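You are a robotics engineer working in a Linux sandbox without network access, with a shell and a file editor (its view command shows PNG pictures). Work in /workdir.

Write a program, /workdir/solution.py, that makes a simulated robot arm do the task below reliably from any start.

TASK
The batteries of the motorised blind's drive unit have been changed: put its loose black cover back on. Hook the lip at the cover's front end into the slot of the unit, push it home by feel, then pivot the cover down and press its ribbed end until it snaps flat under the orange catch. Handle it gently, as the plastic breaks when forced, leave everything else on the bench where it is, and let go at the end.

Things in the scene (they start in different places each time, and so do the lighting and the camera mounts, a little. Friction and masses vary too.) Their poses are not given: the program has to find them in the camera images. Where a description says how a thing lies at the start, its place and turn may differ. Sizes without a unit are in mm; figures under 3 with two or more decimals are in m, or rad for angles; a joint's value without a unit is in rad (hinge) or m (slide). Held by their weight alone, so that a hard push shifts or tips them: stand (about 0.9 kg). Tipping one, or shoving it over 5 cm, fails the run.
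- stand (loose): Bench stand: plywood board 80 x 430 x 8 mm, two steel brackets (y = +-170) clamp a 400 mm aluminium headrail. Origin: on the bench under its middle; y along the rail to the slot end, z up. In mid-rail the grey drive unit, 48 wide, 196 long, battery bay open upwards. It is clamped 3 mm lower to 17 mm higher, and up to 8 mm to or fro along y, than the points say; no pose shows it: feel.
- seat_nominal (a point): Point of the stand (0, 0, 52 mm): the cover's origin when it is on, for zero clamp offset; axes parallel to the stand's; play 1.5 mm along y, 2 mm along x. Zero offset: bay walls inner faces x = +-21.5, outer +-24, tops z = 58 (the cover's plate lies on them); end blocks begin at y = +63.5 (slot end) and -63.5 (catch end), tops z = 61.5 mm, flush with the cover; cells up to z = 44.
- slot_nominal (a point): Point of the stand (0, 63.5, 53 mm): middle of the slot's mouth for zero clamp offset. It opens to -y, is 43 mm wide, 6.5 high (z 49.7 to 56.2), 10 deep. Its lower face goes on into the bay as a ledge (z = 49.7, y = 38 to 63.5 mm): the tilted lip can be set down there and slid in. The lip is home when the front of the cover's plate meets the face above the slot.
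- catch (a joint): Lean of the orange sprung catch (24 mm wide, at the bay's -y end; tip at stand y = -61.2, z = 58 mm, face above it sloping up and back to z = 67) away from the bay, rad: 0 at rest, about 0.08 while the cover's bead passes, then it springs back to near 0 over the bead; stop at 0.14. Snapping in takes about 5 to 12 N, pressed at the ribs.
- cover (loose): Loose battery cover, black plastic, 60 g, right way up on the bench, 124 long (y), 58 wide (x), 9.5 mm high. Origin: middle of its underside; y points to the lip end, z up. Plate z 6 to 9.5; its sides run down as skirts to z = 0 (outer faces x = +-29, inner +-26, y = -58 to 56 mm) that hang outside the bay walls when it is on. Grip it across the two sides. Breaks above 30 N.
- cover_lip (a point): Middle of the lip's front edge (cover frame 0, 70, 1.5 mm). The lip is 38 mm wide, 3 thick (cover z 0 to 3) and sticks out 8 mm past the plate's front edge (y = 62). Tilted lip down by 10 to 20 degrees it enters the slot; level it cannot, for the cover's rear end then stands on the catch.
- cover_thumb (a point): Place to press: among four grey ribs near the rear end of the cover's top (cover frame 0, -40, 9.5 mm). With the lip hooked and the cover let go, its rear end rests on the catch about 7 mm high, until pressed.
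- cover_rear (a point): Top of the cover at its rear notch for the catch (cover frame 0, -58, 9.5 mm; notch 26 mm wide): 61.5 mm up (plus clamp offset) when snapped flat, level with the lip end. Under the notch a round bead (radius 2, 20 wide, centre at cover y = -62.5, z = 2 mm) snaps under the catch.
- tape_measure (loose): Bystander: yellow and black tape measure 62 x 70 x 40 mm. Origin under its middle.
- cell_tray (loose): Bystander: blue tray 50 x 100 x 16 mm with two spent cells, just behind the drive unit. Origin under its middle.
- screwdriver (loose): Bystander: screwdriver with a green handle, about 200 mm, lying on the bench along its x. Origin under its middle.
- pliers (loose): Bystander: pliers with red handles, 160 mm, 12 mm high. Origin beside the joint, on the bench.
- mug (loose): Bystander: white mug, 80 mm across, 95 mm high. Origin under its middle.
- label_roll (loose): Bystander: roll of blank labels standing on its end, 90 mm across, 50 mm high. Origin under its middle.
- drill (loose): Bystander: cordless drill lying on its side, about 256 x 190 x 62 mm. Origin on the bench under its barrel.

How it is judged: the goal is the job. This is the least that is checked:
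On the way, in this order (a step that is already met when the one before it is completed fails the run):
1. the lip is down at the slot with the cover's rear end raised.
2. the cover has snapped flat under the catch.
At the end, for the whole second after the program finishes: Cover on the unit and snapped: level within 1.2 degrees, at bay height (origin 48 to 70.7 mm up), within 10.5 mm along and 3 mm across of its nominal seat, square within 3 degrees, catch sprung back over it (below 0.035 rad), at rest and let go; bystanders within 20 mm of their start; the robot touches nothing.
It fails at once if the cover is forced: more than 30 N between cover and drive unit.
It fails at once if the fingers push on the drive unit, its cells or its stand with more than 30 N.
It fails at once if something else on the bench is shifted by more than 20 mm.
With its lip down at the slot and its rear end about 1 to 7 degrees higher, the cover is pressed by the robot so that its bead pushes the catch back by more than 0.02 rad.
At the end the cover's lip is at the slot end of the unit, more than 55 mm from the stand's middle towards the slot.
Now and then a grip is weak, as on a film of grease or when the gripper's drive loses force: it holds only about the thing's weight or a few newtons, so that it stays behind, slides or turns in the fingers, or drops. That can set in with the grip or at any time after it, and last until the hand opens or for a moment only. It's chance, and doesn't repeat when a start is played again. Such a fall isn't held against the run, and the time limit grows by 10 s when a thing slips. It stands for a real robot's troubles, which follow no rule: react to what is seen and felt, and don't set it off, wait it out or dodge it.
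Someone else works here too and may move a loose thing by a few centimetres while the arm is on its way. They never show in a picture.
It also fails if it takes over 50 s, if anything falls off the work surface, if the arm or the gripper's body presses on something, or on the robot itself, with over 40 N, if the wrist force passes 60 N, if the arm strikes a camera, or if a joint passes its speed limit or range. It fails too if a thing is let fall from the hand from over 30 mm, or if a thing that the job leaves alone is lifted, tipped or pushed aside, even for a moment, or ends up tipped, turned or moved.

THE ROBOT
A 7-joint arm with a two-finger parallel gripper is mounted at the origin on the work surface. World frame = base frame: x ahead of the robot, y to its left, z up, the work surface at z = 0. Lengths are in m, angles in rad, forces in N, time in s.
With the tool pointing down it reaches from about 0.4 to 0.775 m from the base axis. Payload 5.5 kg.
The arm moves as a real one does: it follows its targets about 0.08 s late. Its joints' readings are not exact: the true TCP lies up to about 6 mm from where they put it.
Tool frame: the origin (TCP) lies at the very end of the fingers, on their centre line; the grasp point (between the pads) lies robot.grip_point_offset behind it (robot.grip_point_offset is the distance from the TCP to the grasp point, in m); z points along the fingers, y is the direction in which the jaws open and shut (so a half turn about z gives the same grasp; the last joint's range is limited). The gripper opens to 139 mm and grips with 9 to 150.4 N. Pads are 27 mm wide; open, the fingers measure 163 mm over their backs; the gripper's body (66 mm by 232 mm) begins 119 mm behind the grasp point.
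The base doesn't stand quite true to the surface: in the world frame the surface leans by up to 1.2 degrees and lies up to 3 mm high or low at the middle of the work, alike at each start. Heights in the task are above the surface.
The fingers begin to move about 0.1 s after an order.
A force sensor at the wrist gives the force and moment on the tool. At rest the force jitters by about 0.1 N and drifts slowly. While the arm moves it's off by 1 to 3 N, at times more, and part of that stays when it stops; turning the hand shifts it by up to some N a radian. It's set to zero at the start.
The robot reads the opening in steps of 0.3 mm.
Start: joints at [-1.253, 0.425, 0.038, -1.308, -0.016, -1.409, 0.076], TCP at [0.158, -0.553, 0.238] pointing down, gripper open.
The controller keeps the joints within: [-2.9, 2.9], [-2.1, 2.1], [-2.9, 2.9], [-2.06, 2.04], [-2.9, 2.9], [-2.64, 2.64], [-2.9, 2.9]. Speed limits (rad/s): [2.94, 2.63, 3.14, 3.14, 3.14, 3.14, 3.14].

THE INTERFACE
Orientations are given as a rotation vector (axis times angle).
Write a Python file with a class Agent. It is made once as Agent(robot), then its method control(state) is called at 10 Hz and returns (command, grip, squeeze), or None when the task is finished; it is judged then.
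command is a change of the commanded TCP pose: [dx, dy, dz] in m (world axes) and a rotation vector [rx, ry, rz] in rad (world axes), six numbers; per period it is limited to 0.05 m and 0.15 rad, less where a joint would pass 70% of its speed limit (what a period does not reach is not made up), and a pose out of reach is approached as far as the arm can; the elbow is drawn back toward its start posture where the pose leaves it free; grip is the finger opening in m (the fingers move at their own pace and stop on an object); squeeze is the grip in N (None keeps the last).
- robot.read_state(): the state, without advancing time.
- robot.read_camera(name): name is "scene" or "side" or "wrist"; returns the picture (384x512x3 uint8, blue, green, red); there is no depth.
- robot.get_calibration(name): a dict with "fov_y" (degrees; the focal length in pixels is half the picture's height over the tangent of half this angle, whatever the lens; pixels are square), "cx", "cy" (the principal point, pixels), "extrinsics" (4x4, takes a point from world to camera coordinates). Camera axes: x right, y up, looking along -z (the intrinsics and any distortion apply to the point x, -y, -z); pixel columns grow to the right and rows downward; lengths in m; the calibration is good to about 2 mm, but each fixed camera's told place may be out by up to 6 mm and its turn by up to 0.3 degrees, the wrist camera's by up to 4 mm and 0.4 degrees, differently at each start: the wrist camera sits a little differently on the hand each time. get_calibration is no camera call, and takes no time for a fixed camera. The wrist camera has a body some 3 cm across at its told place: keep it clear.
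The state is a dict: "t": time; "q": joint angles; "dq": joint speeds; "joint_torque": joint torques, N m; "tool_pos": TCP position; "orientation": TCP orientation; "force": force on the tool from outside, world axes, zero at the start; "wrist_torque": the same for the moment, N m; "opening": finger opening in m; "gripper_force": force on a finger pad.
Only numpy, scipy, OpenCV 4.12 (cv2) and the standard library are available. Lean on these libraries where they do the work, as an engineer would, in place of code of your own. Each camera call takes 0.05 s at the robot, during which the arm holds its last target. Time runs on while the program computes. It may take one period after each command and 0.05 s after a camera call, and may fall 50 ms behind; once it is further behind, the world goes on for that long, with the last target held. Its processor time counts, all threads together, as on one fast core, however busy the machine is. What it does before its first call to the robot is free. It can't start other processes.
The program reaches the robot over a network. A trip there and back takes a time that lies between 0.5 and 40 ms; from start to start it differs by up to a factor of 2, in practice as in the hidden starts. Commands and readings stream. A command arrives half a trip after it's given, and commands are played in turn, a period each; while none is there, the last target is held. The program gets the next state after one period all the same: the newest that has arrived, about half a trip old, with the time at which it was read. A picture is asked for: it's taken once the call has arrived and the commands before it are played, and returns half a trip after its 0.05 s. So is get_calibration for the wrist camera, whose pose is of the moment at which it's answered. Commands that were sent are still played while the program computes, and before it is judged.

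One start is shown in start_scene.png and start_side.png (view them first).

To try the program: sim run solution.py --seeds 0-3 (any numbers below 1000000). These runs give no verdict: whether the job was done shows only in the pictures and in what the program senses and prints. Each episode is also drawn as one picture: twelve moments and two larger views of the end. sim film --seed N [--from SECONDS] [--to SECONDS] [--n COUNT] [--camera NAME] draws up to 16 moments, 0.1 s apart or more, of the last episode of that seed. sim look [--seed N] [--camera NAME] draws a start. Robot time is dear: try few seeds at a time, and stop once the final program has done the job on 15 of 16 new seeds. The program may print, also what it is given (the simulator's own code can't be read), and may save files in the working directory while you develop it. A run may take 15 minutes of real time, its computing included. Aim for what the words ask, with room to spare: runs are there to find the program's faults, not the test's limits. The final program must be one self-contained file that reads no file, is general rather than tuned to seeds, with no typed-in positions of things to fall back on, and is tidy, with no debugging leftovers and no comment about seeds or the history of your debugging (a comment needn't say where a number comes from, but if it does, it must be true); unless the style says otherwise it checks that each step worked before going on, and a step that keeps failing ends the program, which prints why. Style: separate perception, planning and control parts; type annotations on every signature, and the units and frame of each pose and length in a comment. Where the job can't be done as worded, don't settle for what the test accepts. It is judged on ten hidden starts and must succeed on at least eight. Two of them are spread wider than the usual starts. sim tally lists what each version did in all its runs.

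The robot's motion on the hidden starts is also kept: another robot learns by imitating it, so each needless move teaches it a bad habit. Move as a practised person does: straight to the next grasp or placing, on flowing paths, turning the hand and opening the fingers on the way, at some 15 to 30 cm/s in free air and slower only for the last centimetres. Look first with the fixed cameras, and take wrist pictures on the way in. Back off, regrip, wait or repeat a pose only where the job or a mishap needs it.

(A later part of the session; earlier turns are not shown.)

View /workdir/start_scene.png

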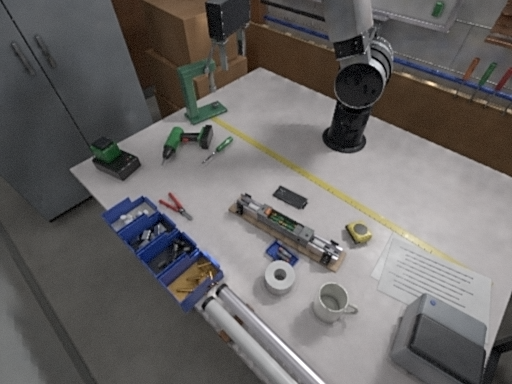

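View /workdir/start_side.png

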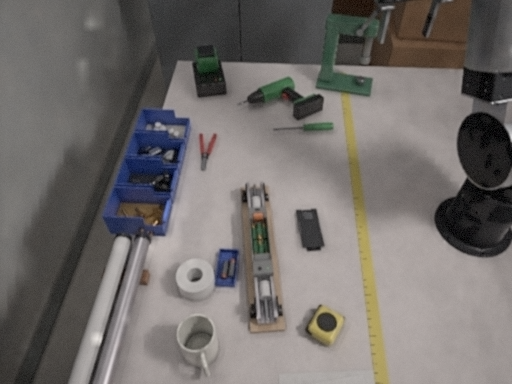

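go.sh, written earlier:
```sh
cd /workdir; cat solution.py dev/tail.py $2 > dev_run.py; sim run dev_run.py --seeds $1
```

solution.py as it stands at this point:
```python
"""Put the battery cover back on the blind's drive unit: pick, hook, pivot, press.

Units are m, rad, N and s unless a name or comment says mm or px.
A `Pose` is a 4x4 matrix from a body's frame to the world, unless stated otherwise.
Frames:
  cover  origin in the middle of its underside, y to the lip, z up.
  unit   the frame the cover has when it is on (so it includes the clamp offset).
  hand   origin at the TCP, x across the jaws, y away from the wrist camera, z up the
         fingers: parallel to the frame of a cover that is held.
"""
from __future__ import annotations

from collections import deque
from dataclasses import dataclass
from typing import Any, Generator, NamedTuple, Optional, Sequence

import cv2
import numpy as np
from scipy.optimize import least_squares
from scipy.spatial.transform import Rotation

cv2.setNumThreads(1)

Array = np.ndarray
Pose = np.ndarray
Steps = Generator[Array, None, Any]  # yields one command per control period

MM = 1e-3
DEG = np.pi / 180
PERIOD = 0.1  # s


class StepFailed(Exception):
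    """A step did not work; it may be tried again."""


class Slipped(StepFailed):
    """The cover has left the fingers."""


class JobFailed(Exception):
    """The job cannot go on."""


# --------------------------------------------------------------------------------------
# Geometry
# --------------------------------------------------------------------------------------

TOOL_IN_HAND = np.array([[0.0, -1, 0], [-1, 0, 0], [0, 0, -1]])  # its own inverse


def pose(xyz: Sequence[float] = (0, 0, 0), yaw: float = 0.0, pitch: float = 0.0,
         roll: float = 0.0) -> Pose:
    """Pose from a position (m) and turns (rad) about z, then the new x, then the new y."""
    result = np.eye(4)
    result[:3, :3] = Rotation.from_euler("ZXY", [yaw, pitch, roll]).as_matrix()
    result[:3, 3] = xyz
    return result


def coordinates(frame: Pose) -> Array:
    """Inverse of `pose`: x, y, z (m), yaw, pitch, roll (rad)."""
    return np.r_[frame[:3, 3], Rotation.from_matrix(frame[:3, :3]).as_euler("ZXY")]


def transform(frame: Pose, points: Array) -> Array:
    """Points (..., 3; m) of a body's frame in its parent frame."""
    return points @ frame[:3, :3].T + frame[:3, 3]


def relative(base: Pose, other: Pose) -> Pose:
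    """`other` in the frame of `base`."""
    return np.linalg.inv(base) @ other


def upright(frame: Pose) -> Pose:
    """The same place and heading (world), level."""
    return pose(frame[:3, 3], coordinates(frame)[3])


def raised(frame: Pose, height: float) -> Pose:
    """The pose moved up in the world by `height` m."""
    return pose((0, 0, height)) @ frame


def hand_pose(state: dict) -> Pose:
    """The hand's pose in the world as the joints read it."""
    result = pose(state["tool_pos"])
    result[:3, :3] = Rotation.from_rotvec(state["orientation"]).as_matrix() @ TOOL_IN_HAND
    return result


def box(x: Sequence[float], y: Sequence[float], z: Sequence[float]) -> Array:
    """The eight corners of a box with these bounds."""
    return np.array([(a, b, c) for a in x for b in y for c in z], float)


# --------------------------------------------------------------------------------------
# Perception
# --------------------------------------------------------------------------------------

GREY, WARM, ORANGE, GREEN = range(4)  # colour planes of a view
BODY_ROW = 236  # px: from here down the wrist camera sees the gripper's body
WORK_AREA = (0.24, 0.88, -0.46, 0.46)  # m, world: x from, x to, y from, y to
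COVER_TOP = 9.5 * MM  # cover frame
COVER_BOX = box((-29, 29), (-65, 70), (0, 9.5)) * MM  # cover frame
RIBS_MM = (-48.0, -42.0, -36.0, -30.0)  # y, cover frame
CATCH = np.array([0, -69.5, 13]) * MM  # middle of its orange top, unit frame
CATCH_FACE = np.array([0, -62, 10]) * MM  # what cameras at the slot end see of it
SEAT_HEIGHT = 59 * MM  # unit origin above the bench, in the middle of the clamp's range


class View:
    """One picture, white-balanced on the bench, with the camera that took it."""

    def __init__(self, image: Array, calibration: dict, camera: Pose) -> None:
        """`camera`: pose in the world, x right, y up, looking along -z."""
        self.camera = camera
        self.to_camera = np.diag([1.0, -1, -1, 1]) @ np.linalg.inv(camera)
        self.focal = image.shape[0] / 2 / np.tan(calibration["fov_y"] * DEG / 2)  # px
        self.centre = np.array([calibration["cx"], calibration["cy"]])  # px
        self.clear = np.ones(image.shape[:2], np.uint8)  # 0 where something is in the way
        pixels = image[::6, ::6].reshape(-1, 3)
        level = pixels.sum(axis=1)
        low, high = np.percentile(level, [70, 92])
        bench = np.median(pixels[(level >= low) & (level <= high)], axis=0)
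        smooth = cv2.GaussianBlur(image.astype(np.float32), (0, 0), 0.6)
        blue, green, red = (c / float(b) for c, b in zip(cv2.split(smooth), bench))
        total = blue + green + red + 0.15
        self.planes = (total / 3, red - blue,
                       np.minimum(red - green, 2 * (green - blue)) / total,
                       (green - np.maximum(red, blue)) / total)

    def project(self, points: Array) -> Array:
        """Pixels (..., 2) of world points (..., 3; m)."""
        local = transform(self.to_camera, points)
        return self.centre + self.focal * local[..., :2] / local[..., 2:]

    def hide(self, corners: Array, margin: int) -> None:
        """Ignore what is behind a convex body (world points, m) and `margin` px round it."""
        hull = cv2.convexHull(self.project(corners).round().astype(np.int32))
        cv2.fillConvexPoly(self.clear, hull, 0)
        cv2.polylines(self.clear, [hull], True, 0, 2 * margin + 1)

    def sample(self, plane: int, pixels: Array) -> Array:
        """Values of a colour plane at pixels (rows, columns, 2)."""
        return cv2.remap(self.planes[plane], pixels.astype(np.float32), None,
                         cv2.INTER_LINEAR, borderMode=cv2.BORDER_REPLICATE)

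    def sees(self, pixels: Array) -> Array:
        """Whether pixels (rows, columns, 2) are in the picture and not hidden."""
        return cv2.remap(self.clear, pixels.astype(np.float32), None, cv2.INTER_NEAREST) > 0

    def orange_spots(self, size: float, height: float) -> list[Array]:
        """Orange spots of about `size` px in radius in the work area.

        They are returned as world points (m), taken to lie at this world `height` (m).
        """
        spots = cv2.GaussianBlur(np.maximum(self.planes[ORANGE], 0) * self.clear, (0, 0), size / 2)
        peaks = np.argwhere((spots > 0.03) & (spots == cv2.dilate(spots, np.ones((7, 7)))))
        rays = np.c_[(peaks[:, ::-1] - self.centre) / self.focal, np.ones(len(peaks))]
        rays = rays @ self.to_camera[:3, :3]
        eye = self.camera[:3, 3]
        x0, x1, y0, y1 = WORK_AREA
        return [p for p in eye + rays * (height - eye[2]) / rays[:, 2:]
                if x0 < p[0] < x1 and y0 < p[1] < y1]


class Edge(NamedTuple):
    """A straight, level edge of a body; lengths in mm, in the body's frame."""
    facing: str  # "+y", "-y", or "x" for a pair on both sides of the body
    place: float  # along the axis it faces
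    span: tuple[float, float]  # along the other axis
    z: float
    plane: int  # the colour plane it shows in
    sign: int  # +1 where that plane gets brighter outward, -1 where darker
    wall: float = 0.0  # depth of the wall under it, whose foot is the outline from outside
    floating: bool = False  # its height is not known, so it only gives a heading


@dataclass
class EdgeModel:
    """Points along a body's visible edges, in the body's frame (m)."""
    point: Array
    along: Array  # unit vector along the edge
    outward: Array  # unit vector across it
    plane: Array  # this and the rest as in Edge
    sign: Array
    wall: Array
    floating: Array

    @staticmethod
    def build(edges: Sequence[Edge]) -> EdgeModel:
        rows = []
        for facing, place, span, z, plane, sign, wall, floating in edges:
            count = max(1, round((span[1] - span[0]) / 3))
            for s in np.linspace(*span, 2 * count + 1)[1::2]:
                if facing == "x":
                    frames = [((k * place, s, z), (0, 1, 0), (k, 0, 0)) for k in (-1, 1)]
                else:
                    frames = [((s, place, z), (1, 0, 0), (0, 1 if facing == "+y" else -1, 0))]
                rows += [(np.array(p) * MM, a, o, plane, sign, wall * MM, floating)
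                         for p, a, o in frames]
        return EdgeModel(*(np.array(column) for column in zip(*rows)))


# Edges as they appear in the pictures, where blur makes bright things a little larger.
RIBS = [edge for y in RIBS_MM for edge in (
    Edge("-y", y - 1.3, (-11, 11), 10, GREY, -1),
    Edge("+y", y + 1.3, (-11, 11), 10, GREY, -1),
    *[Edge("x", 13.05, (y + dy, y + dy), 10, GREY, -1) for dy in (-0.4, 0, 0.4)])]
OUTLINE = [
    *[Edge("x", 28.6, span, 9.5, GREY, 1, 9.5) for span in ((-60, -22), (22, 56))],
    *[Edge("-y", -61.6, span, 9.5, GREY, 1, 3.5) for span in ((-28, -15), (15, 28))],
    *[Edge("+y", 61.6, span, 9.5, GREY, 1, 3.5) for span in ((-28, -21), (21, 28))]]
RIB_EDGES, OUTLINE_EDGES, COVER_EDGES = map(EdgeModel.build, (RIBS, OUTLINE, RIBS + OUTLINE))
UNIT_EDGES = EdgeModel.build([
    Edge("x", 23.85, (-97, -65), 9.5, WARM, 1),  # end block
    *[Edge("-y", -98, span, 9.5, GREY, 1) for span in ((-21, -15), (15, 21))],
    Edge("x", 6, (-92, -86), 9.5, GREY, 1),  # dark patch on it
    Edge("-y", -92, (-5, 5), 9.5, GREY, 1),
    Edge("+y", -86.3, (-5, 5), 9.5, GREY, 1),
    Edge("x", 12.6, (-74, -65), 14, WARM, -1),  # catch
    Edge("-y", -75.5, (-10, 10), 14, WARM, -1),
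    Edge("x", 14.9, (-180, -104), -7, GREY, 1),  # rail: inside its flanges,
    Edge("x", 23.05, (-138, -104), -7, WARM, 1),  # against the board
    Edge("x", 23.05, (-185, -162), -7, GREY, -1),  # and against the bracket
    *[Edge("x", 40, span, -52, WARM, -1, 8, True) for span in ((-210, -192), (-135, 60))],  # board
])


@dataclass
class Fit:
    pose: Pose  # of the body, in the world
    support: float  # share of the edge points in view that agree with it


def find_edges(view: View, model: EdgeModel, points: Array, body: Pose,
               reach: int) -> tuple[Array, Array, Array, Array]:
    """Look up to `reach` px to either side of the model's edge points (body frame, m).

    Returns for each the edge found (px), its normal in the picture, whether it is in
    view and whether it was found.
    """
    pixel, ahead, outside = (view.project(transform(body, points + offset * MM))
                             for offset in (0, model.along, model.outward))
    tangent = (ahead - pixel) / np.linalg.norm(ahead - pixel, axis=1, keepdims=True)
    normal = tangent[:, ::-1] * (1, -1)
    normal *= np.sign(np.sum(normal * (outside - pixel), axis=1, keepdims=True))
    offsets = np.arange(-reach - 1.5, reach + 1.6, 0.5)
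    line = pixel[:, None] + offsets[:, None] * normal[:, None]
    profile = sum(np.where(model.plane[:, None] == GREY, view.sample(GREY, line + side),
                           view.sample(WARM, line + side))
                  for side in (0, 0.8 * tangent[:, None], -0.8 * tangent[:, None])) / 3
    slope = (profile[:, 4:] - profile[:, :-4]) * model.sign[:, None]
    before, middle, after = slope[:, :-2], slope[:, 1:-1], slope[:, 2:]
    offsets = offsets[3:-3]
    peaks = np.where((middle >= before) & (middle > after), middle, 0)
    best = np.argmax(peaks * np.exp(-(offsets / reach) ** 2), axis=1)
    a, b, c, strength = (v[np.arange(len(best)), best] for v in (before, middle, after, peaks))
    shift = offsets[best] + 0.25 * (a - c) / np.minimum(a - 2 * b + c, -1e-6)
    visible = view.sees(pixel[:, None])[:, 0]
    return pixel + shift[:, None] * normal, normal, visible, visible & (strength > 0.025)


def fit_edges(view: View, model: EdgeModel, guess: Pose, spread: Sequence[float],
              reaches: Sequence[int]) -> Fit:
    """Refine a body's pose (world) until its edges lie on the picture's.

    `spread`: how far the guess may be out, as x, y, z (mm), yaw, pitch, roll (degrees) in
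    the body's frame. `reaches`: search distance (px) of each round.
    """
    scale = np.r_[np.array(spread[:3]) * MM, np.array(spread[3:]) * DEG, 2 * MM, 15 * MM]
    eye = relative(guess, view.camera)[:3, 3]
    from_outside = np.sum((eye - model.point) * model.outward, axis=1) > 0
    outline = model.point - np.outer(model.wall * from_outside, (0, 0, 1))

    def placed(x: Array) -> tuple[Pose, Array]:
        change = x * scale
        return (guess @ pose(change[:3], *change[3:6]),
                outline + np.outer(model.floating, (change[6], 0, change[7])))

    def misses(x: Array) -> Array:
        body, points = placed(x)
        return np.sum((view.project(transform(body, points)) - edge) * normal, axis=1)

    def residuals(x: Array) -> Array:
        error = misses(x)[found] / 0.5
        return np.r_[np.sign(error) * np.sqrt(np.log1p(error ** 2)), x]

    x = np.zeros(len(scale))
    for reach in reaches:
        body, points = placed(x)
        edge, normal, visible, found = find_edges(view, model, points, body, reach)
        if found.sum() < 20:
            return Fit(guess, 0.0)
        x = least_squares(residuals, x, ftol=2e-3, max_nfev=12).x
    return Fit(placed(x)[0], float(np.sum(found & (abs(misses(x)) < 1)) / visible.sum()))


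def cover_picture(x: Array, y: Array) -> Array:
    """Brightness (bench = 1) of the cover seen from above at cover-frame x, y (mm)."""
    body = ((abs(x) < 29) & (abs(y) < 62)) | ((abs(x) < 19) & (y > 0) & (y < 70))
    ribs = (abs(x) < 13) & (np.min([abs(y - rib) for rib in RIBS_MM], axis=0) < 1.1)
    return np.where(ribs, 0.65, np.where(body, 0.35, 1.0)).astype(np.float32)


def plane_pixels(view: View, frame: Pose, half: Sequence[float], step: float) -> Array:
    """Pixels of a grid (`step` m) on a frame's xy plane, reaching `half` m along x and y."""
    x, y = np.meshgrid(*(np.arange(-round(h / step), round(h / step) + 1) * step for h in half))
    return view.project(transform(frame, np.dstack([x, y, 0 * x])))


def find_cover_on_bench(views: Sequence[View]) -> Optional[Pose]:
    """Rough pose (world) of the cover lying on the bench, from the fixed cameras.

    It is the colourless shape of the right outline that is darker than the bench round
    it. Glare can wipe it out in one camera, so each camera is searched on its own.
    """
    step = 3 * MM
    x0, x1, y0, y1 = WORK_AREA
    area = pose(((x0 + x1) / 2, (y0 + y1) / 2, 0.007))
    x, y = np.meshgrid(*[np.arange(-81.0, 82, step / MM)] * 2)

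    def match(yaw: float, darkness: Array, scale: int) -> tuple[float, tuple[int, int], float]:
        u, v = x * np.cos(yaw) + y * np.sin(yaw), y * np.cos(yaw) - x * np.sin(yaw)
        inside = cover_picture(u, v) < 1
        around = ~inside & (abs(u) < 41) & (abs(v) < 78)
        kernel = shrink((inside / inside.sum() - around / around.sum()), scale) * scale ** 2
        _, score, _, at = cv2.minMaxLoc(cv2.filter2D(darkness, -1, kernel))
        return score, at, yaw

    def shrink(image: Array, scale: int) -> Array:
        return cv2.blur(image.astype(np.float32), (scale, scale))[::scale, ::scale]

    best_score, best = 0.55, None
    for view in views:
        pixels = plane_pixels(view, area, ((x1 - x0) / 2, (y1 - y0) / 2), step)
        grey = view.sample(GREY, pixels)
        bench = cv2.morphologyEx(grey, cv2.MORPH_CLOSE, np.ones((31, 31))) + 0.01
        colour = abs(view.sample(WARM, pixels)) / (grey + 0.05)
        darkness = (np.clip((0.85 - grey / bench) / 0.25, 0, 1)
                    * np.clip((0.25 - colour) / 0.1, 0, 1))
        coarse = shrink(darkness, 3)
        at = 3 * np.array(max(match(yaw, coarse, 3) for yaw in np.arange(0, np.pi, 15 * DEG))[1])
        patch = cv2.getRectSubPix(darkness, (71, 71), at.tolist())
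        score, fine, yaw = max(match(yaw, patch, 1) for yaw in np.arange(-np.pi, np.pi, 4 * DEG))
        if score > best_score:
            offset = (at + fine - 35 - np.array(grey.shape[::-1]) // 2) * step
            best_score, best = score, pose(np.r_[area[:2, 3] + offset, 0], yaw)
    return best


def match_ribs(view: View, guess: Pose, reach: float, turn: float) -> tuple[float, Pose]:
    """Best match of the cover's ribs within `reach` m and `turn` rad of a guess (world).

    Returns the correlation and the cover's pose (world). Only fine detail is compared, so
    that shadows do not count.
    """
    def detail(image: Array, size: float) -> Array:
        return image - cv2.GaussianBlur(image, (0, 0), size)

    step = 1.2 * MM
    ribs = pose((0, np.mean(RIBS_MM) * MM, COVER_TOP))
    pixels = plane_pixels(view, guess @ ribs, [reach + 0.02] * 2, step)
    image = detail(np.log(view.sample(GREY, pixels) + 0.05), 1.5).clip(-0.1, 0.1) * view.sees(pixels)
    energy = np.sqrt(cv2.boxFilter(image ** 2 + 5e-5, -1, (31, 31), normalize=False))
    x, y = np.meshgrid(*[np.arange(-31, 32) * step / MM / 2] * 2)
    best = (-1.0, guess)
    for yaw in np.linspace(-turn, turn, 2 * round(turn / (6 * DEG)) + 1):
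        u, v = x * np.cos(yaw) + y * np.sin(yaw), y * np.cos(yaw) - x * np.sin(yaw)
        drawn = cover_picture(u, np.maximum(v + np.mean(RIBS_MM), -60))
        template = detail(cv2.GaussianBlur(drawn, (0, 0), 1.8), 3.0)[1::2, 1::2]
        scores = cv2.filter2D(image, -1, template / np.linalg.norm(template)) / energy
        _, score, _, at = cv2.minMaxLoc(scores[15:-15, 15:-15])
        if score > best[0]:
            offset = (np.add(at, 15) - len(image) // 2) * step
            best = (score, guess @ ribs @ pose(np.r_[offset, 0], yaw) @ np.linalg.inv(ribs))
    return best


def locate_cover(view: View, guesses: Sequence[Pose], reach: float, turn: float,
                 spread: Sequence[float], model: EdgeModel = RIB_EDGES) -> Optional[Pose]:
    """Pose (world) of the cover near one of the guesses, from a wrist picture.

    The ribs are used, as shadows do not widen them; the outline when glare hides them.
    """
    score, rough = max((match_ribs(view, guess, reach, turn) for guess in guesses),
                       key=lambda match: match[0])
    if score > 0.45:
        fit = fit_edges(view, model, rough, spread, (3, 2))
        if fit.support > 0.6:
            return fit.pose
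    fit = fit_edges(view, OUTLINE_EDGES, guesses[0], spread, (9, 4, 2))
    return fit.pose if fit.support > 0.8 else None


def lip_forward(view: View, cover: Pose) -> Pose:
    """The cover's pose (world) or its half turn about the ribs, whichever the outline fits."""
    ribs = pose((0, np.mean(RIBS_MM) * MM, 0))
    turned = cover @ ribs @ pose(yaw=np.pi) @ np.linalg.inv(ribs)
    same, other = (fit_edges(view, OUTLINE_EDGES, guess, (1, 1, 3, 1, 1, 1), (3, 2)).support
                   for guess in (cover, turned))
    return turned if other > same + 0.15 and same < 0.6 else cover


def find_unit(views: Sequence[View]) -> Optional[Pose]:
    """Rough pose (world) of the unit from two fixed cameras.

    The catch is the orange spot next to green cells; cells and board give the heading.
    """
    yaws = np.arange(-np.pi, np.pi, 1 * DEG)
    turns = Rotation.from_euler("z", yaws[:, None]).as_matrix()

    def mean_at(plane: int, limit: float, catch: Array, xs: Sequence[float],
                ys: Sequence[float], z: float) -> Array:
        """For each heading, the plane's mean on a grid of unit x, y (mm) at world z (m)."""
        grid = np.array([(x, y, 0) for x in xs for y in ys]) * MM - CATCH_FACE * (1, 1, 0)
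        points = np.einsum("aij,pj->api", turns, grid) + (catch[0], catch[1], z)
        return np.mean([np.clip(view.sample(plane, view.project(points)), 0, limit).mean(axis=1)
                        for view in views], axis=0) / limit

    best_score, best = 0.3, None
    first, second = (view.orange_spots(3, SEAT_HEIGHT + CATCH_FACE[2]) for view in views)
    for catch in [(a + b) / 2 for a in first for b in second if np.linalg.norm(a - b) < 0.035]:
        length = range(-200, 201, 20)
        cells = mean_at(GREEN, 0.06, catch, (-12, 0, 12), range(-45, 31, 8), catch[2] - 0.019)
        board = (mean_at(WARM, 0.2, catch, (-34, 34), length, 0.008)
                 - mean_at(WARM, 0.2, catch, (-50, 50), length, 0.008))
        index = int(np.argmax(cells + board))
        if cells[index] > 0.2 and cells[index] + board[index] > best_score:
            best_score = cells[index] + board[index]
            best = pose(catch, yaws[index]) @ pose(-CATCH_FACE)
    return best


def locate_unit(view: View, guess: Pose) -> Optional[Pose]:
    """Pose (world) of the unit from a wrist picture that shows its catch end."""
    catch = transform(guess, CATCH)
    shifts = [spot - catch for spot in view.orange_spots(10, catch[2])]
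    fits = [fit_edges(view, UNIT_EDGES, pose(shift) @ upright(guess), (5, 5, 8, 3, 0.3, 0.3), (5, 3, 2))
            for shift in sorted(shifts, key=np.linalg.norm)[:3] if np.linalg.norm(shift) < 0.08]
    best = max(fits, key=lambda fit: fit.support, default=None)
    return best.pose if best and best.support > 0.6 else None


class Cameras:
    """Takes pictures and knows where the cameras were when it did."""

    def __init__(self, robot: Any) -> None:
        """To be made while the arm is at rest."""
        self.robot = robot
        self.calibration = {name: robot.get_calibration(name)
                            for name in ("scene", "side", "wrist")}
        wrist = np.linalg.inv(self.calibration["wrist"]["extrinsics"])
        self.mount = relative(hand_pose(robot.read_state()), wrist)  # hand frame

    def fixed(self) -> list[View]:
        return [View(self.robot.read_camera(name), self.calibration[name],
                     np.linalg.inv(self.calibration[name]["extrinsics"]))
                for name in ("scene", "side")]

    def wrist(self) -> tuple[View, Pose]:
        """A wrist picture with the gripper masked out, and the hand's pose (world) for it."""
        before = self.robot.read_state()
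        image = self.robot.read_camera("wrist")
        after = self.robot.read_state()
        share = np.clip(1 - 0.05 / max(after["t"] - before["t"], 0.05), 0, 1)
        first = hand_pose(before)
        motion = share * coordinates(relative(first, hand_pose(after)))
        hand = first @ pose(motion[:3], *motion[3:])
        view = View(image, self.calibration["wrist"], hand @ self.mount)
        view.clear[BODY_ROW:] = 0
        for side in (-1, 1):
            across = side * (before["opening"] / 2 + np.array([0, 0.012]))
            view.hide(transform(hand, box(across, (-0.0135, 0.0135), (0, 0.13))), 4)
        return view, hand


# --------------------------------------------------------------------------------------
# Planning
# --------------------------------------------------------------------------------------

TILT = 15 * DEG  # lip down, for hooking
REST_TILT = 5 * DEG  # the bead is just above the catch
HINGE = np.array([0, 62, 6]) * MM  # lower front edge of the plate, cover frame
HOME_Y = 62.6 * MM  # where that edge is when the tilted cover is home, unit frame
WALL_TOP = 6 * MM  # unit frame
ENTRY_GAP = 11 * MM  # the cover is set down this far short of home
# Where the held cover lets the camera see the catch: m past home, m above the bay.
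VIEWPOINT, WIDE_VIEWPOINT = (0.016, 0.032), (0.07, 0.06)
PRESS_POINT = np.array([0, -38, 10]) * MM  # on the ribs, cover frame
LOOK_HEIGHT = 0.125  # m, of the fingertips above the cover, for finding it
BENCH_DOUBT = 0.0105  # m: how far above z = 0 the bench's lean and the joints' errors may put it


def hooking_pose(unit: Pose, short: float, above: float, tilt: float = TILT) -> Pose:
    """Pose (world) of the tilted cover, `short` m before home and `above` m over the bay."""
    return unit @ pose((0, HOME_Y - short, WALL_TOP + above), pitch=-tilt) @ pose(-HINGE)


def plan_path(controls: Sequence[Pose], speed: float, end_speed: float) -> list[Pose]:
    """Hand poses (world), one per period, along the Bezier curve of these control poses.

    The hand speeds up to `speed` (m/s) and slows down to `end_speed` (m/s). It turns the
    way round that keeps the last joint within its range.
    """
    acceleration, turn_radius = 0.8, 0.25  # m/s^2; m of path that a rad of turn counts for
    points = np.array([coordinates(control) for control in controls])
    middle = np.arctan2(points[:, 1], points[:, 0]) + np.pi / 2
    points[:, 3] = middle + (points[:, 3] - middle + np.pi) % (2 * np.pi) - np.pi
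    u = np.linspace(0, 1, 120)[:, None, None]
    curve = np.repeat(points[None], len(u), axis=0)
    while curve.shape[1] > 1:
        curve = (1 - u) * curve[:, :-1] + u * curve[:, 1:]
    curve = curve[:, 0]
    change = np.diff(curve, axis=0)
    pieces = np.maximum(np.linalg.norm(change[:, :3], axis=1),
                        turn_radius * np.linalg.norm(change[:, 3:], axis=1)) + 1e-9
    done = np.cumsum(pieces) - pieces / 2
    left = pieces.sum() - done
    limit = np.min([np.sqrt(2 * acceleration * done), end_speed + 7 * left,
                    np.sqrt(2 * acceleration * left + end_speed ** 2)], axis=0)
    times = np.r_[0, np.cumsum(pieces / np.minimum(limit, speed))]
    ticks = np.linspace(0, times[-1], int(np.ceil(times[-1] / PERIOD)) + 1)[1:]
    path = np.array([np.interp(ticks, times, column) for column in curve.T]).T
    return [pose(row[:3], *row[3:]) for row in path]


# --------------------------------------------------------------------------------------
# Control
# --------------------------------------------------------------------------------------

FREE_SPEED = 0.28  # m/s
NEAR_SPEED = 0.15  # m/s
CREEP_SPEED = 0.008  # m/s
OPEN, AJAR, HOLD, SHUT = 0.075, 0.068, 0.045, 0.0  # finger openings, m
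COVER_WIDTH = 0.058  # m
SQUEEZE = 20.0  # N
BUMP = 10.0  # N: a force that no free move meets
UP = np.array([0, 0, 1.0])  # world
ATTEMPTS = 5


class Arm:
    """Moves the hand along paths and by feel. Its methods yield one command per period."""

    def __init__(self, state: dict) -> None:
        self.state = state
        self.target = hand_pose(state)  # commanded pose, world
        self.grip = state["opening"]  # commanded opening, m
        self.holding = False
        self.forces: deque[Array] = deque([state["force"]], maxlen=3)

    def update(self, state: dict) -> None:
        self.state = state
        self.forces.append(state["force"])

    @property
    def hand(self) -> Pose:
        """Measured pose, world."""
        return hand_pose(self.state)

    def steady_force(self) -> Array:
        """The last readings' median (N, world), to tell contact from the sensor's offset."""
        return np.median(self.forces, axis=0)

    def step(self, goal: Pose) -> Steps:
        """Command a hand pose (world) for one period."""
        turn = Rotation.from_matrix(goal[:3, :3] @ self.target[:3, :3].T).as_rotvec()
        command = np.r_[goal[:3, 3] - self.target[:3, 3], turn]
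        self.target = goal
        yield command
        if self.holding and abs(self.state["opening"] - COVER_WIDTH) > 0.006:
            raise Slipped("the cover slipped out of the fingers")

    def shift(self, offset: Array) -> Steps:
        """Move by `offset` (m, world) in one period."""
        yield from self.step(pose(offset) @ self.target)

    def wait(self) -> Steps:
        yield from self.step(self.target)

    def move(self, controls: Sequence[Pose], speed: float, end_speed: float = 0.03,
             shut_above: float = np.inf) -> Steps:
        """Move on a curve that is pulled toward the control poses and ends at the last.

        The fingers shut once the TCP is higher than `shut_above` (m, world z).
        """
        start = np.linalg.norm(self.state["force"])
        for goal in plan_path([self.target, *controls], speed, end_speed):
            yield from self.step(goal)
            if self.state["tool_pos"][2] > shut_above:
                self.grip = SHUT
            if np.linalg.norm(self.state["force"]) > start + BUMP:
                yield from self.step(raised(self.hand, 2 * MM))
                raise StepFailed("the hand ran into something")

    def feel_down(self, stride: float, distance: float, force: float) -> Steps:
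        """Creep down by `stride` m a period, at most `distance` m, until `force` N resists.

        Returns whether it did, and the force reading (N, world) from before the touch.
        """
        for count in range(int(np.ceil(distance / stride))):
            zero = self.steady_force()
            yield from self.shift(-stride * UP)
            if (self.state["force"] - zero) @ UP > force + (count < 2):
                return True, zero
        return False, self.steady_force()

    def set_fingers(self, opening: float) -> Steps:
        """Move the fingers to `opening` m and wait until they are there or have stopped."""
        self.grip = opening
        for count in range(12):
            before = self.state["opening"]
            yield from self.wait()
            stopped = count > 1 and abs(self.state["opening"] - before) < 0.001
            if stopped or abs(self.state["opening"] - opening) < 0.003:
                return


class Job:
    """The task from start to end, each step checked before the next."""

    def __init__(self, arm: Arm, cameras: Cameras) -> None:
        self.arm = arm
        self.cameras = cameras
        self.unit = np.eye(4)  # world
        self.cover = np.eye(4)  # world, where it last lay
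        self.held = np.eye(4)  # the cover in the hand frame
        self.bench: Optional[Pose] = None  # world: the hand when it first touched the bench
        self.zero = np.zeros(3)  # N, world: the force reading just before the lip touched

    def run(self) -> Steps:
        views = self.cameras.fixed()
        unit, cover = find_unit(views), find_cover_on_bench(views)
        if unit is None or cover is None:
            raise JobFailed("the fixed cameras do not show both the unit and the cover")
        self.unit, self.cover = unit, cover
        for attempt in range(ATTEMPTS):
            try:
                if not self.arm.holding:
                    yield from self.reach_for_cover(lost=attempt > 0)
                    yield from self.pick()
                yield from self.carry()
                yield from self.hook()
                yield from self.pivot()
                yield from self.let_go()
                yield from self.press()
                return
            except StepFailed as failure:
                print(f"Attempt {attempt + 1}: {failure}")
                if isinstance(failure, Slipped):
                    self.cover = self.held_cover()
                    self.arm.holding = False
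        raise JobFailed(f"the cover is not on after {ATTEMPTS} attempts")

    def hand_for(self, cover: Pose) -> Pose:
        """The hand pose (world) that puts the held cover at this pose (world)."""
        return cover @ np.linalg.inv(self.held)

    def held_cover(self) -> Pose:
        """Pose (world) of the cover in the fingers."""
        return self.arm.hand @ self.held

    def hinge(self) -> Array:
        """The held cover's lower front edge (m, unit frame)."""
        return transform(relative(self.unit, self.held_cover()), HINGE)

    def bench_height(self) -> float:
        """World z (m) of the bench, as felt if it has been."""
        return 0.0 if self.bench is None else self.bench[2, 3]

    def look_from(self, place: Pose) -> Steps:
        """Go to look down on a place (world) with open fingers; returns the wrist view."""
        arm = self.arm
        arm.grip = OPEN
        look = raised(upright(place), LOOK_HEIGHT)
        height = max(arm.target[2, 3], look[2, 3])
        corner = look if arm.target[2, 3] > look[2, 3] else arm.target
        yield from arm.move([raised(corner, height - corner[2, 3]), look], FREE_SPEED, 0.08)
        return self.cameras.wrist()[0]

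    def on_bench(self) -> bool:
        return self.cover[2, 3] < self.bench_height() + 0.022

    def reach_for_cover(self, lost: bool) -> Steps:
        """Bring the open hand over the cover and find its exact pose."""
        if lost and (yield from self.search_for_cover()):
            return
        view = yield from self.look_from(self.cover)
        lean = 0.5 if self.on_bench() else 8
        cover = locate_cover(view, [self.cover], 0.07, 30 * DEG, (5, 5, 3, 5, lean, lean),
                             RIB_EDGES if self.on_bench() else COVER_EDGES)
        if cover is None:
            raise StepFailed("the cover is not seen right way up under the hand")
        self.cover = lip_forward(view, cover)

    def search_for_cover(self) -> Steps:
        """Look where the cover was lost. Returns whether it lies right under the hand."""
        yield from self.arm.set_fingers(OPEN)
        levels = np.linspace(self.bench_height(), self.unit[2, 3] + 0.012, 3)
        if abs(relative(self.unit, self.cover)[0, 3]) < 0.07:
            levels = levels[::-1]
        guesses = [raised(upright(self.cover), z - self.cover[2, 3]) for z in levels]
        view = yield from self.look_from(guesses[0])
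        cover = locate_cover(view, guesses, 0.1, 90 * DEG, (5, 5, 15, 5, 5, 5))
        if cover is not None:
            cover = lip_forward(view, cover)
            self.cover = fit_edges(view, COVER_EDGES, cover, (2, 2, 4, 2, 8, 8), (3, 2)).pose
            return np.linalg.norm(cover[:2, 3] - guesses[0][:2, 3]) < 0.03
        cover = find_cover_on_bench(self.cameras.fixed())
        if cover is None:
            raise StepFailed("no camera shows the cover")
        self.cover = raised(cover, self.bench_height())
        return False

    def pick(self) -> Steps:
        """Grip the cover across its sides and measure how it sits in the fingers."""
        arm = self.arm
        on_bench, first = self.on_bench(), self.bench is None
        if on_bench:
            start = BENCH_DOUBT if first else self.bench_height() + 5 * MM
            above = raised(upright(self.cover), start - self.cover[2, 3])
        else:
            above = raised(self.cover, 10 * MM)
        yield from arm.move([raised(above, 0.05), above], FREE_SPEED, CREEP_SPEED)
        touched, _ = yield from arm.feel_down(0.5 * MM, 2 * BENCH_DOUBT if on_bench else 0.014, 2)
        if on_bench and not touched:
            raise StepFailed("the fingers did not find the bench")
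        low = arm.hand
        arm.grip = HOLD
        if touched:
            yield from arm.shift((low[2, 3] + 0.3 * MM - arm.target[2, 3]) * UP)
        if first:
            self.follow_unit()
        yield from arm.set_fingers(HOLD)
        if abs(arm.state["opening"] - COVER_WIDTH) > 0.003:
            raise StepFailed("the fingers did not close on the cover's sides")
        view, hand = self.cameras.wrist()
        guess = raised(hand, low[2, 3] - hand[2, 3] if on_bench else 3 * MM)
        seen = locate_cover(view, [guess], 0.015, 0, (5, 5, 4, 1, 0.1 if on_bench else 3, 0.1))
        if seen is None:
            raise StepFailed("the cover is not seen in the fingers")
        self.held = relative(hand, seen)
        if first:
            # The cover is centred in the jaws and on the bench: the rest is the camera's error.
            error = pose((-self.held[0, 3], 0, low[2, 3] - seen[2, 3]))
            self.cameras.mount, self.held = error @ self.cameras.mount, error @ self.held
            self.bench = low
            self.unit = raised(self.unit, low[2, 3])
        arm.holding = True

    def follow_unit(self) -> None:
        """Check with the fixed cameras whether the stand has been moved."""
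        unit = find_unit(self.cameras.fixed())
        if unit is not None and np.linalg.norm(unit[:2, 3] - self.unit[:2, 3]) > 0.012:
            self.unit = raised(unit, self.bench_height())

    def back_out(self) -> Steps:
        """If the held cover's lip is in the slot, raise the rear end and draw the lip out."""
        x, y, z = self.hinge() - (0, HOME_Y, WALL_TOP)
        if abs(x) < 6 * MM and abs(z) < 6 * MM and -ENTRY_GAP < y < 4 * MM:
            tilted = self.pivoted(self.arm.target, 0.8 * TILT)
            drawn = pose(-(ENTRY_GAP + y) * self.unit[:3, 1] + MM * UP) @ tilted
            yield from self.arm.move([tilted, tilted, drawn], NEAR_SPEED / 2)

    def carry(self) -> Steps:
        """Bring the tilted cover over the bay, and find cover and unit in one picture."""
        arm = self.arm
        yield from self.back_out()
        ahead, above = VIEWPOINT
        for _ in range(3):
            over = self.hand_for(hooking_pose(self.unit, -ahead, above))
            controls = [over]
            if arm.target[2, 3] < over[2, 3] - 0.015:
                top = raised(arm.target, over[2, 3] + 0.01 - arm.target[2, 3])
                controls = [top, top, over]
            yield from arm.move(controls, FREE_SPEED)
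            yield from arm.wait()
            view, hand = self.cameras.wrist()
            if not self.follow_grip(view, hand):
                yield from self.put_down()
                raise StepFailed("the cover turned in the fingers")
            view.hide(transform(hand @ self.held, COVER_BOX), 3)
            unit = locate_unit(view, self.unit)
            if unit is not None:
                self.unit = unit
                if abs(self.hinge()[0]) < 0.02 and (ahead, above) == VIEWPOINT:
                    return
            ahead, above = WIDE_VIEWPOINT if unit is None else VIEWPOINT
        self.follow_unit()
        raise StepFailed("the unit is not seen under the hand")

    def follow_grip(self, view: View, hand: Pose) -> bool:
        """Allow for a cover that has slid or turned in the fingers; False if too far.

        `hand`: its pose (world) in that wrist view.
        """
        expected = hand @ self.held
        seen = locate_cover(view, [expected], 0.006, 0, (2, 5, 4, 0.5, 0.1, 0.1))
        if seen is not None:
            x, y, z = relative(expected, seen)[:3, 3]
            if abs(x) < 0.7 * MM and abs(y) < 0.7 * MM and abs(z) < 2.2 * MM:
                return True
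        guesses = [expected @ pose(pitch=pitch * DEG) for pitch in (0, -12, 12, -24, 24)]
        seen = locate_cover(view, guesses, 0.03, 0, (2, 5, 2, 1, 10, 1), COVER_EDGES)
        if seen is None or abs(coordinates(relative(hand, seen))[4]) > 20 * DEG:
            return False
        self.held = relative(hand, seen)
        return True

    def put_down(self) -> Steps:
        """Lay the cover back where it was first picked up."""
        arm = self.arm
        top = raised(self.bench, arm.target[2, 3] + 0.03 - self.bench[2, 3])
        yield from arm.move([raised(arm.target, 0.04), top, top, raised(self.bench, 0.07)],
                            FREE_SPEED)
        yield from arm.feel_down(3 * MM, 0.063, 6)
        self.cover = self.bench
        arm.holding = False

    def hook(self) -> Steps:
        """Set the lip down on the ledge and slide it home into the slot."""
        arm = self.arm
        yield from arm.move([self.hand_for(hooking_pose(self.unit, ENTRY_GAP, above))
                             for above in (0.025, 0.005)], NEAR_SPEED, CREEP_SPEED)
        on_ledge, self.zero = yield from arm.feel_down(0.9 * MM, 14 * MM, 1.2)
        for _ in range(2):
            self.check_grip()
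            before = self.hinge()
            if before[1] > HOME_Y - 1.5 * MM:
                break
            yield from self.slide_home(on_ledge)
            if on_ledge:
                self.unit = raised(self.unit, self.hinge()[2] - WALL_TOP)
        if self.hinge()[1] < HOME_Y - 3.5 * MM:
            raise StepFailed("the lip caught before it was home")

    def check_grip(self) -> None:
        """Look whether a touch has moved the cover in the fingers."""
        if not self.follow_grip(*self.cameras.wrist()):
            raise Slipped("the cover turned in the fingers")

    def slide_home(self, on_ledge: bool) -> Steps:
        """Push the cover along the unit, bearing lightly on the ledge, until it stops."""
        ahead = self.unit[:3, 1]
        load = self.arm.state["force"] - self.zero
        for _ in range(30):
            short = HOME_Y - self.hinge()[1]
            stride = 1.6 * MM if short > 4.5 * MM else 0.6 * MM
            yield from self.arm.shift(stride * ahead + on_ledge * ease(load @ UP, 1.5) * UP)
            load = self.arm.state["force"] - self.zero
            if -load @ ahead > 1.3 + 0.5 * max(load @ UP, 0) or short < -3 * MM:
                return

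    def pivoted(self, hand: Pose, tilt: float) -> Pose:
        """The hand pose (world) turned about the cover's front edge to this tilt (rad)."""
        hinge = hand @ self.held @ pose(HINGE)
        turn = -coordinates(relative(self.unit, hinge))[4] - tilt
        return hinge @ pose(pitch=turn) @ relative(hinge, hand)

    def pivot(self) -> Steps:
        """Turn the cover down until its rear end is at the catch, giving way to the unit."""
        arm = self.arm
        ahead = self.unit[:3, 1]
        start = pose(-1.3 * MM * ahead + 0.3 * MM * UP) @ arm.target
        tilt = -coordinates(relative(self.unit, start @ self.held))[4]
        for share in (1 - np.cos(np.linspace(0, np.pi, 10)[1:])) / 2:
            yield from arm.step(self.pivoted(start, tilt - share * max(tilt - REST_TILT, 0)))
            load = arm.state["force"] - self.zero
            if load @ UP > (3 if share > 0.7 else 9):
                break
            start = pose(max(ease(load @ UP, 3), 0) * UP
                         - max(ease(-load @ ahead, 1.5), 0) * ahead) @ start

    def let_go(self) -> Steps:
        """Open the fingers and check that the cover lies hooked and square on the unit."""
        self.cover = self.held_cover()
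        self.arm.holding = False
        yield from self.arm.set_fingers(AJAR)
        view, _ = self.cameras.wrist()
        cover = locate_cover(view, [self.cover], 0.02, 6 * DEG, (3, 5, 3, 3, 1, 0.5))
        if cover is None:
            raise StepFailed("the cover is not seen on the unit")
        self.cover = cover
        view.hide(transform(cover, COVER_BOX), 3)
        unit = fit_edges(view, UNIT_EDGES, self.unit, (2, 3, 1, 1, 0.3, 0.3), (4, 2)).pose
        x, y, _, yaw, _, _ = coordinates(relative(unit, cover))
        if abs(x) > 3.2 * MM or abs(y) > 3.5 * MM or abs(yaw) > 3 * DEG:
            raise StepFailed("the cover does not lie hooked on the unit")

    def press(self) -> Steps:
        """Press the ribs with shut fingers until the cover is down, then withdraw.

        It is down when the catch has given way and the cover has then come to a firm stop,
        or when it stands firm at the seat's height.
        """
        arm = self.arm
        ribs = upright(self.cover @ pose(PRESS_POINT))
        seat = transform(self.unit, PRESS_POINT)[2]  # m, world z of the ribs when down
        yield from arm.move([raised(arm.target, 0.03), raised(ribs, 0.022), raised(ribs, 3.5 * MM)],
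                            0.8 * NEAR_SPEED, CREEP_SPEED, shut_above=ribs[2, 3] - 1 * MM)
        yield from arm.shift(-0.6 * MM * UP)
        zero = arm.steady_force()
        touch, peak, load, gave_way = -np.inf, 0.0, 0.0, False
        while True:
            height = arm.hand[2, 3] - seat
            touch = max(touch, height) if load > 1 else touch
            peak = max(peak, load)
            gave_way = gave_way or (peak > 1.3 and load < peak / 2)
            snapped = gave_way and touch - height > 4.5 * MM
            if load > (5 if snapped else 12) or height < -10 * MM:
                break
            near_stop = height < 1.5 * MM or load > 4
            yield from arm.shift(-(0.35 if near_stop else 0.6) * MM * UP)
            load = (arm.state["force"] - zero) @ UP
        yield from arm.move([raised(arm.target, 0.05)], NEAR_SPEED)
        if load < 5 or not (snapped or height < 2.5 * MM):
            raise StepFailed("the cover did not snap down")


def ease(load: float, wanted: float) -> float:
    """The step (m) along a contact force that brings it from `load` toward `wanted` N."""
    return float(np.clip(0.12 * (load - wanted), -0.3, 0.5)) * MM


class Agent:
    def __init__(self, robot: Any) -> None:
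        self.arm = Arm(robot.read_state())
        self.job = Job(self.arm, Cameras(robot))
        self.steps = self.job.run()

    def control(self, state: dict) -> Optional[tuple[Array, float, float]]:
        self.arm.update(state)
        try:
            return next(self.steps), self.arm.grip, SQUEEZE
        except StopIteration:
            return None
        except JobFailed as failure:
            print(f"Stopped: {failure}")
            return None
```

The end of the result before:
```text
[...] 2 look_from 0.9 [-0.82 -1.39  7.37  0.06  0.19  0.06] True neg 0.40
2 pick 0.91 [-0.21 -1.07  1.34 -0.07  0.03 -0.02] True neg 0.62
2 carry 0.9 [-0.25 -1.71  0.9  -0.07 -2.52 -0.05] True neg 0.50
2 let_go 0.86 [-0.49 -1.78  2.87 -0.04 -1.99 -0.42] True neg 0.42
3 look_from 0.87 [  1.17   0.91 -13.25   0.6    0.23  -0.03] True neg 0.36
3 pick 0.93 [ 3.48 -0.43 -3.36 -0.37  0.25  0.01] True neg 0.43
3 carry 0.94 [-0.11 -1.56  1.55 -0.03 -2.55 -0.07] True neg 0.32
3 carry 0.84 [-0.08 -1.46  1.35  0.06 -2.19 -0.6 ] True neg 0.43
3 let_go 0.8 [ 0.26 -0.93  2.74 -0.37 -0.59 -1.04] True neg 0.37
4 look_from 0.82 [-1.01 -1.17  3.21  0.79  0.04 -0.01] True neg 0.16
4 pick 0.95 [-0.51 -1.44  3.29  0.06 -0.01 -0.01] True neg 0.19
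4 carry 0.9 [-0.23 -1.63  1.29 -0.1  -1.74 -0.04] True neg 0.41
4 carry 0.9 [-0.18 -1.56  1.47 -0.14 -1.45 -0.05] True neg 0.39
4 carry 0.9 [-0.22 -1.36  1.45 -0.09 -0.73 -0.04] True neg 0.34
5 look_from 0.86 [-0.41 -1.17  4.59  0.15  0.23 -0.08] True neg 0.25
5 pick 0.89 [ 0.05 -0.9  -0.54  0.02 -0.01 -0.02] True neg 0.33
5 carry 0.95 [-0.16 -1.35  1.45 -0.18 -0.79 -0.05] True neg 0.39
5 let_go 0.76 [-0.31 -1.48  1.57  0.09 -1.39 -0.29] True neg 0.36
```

```bash
cd /workdir; sed -i 's/if score > 0.45:/if score > 0.55:/' solution.py; sh dev/go.sh 1,3,6,7,8,10 2>&1 | grep -v drawn
```

```text
seed 1: ran (16.46 s, 0.14 s of it while the program computed)
  peaks (forces smoothed over 0.04 s; joint_speed as a share of its limit): {'wrist_N': 21.19, 'joint_speed': 0.29}
  printed:
      0.0 find_unit [622.03  57.69  59.    12.     0.     0.  ] cpu 0.012
      0.0 find_cover_on_bench [479. -90.   0. -16.   0.   0.] cpu 0.144
    0.0 reach_for_cover
    0.0 look_from
          ribs 0.83  2.7 locate_cover [489.37 -91.22   2.65 -16.75  -0.02  -0.01] cpu 0.019
    2.7 pick
      5.5 find_unit [622.03  57.69  59.    12.     0.     0.  ] cpu 0.016
          ribs 0.94  5.9 locate_cover [492.31 -92.67   5.36 -16.16  -0.07  -0.06] cpu 0.004
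    5.9 carry held [ 0.   -0.16 -1.18  0.59 -0.   -0.  ] bench 3.342436602189863 mount [-19.99 -71.37 239.09]
    5.9 back_out
          ribs 0.96  7.5 locate_cover [618.3   74.6  111.55  11.93 -14.98  -0.04] cpu 0.008
      7.5 locate_unit [625.39  51.72  53.66  10.5   -0.19  -0.16] cpu 0.008
    7.5 hook
          ribs 0.97  9.2 locate_cover [627.17  41.52  69.04  10.46 -15.27  -0.16] cpu 0.004
    9.2 slide_home
          ribs 0.97  10.3 locate_cover [625.23  51.83  69.55  10.44 -15.32  -0.16] cpu 0.008
    10.3 pivot unit [625.39  51.72  52.85  10.5   -0.19  -0.16] short 1.0
    11.3 let_go
          ribs 0.79  11.5 locate_cover [625.62  51.64  57.47  10.41  -5.51  -0.11] cpu 0.008
    11.5 press rel [ 0.22 -0.14  4.62 -0.08 -5.33  0.06]
    saved r18
seed 3: ran (16.62 s, 0.17 s of it while the program computed)
  peaks (forces smoothed over 0.04 s; joint_speed as a share of its limit): {'wrist_N': 25.16, 'joint_speed': 0.3}; upsets: ['cover was moved 25 mm at 1.7 s']
  printed:
      0.0 find_unit [534.84  54.66  59.     3.     0.     0.  ] cpu 0.032
      0.0 find_cover_on_bench [ 419. -105.    0.  -16.    0.    0.] cpu 0.143
    0.0 reach_for_cover
    0.0 look_from
          ribs 0.86  2.6 locate_cover [411.96 -84.68   2.26 -16.24   0.02  -0.  ] cpu 0.019
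    2.6 pick
      5.5 find_unit [533.15  53.09  59.     3.     0.     0.  ] cpu 0.029
          ribs 0.92  5.9 locate_cover [412.13 -85.51   5.08 -15.93  -0.09   0.02] cpu 0.005
    5.9 carry held [ 0.   -0.27 -0.6   0.31 -0.   -0.  ] bench 3.206722420185791 mount [-17.62 -71.37 239.28]
    5.9 back_out
          ribs 0.95  7.5 locate_cover [533.98  71.3  111.76   2.82 -15.    -0.09] cpu 0.008
      7.5 locate_unit [536.06  52.41  59.95   2.01  -0.08  -0.08] cpu 0.024
    7.5 hook
          ribs 0.95  9.1 locate_cover [536.51  41.91  74.21   1.95 -15.17  -0.09] cpu 0.004
    9.1 slide_home
          ribs 0.95  10.3 locate_cover [535.99  52.53  74.24   1.88 -15.21  -0.1 ] cpu 0.004
    10.3 pivot unit [536.06  52.41  58.22   2.01  -0.08  -0.08] short 0.9
    11.2 let_go
          ribs 0.94  11.4 locate_cover [536.2   51.84  63.54   1.9   -5.31  -0.12] cpu 0.008
    11.4 press rel [ 0.13 -0.58  5.32 -0.1  -5.22 -0.04]
    saved r17
seed 6: ran (18.01 s, 0.17 s of it while the program computed)
  peaks (forces smoothed over 0.04 s; joint_speed as a share of its limit): {'wrist_N': 16.2, 'joint_speed': 0.26}
  printed:
      0.0 find_unit [677.09 -64.05  59.     9.     0.     0.  ] cpu 0.032
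      0.0 find_cover_on_bench [545. 162.   0.  -8.   0.   0.] cpu 0.146
    0.0 reach_for_cover
    0.0 look_from
          ribs 0.74  3.6 locate_cover [549.21 161.47   5.37  -6.64  -0.07  -0.04] cpu 0.020
    3.6 pick
      6.1 find_unit [677.09 -64.05  59.     9.     0.     0.  ] cpu 0.024
          ribs 0.90  6.5 locate_cover [548.68 160.45   8.47  -6.75  -0.06  -0.03] cpu 0.008
    6.5 carry held [ 0.   -0.73 -0.99 -0.1  -0.   -0.  ] bench 5.2789186370461225 mount [-16.54 -71.36 237.93]
    6.5 back_out
          ribs 0.94  8.2 locate_cover [673.81 -46.68 114.96   9.13 -15.03   0.02] cpu 0.008
      8.2 locate_unit [679.39 -68.67  60.95   8.66  -0.08  -0.11] cpu 0.028
    8.2 hook
          ribs 0.96  10.3 locate_cover [680.52 -79.08  71.2    8.92 -15.16  -0.04] cpu 0.007
    10.3 slide_home
          ribs 0.96  11.3 locate_cover [678.51 -69.94  70.49   8.79 -15.18   0.02] cpu 0.008
    11.3 slide_home
    11.4 pivot unit [679.39 -68.67  56.14   8.66  -0.08  -0.11] short 1.7
    12.3 let_go
          ribs 0.76  12.5 locate_cover [678.94 -69.    65.01   8.62  -5.37  -0.22] cpu 0.008
    12.5 press rel [-0.48 -0.27  8.87 -0.03 -5.29 -0.1 ]
    saved r19
seed 7: ran (16.76 s, 0.21 s of it while the program computed)
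  peaks (forces smoothed over 0.04 s; joint_speed as a share of its limit): {'wrist_N': 22.54, 'joint_speed': 0.27}
  printed:
      0.0 find_unit [668.3  -16.41  59.     8.     0.     0.  ] cpu 0.028
      0.0 find_cover_on_bench [464.  51.   0.  -4.   0.   0.] cpu 0.144
    0.0 reach_for_cover
    0.0 look_from
          ribs 0.80  3.1 locate_cover [475.19  51.51   5.98  -4.41  -0.08  -0.05] cpu 0.020
    3.1 pick
      5.8 find_unit [667.97 -17.85  59.     7.     0.     0.  ] cpu 0.020
          ribs 0.91  6.2 locate_cover [476.68  50.43   6.41  -4.2   -0.07  -0.03] cpu 0.008
    6.2 carry held [ 0.   -0.52 -1.04  0.22 -0.   -0.  ] bench 4.277799528830782 mount [-18.53 -71.36 238.99]
    6.2 back_out
          ribs 0.96  7.7 locate_cover [665.72   0.77 112.74   8.1  -15.    -0.01] cpu 0.004
      7.7 locate_unit [673.44 -13.26  71.26   8.12  -0.1   -0.11] cpu 0.036
    7.7 hook
          ribs 0.96  9.3 locate_cover [674.87 -23.51  87.77   8.2  -15.18  -0.09] cpu 0.004
    9.3 slide_home
          ribs 0.96  10.4 locate_cover [673.21 -12.75  88.41   8.18 -15.21  -0.08] cpu 0.008
    10.4 pivot unit [673.44 -13.26  71.54   8.12  -0.1   -0.11] short 0.7
    11.4 let_go
          ribs 0.78  11.6 locate_cover [673.61 -13.53  75.97   8.01  -5.3   -0.14] cpu 0.008
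    11.6 press rel [ 0.14 -0.29  4.43 -0.1  -5.21 -0.03]
    saved r16
seed 8: ran (16.77 s, 0.15 s of it while the program computed)
  peaks (forces smoothed over 0.04 s; joint_speed as a share of its limit): {'wrist_N': 25.43, 'joint_speed': 0.27}; upsets: ['cover was moved 16 mm at 2.5 s']
  printed:
      0.0 find_unit [646.26  16.66  59.     7.     0.     0.  ] cpu 0.024
      0.0 find_cover_on_bench [434. -36.   0.  -4.   0.   0.] cpu 0.146
    0.0 reach_for_cover
    0.0 look_from
          ribs 0.71  2.8 locate_cover [451.24 -16.81   3.64  -1.34  -0.01  -0.03] cpu 0.020
    2.8 pick
      5.5 find_unit [647.85  16.8   59.     8.     0.     0.  ] cpu 0.012
          ribs 0.77  6.0 locate_cover [452.88 -16.85   4.57  -1.77  -0.06  -0.04] cpu 0.008
    6.0 carry held [ 0.    0.4  -1.02 -0.42  0.    0.  ] bench 3.7616947263509877 mount [-18.58 -71.35 240.33]
    6.0 back_out
          ribs 0.94  7.5 locate_cover [643.78  33.71 112.31   6.79 -14.99  -0.05] cpu 0.008
      7.5 locate_unit [651.02  20.73  62.01   6.28   0.11  -0.  ] cpu 0.024
    7.5 hook
          ribs 0.94  9.1 locate_cover [652.31  10.33  77.9    6.11 -14.98  -0.05] cpu 0.008
    9.1 slide_home
          ribs 0.94  10.3 locate_cover [650.89  21.54  78.24   6.34 -15.01   0.03] cpu 0.004
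    10.3 pivot unit [651.02  20.73  61.26   6.28   0.11  -0.  ] short 0.2
    11.3 let_go
          ribs 0.81  11.5 locate_cover [650.53  20.84  67.69   5.97  -5.3   -0.02] cpu 0.008
    11.5 press rel [-0.48  0.17  6.43 -0.31 -5.41 -0.02]
    saved r20
seed 10: ran (16.48 s, 0.14 s of it while the program computed)
  peaks (forces smoothed over 0.04 s; joint_speed as a share of its limit): {'wrist_N': 13.39, 'joint_speed': 0.39}
  printed:
      0.0 find_unit [632.9  -89.56  59.    -8.     0.     0.  ] cpu 0.016
      0.0 find_cover_on_bench [509. -18.   0.  32.   0.   0.] cpu 0.146
    0.0 reach_for_cover
    0.0 look_from
          ribs 0.87  3.0 locate_cover [518.84 -23.69   2.28  32.84  -0.01  -0.  ] cpu 0.020
    3.0 pick
      5.6 find_unit None cpu 0.008
          ribs 0.82  6.1 locate_cover [521.26 -22.01   3.68  33.03  -0.11  -0.04] cpu 0.008
    6.1 carry held [ 0.    0.74 -1.2   0.21 -0.    0.  ] bench 4.056148707655449 mount [-20.21 -71.36 241.51]
    6.1 back_out
          ribs 0.93  7.6 locate_cover [635.12 -72.42 112.32  -7.75 -15.04   0.03] cpu 0.008
      7.6 locate_unit [ 634.99 -103.28   56.03   -7.68   -0.11   -0.09] cpu 0.012
    7.6 hook
          ribs 0.92  9.4 locate_cover [ 633.48 -113.68   70.76   -7.57  -15.2    -0.06] cpu 0.008
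    9.4 slide_home
          ribs 0.92  10.2 locate_cover [ 634.6  -103.29   71.71   -7.61  -15.21   -0.03] cpu 0.008
    10.2 pivot unit [ 634.99 -103.28   54.93   -7.68   -0.11   -0.09] short 1.1
    11.2 let_go
          ribs 0.83  11.4 locate_cover [ 634.84 -104.52   58.63   -8.09   -5.19   -0.1 ] cpu 0.008
    11.4 press rel [ 0.02 -1.26  3.69 -0.4  -5.08 -0.01]
    saved r21
6 run
```

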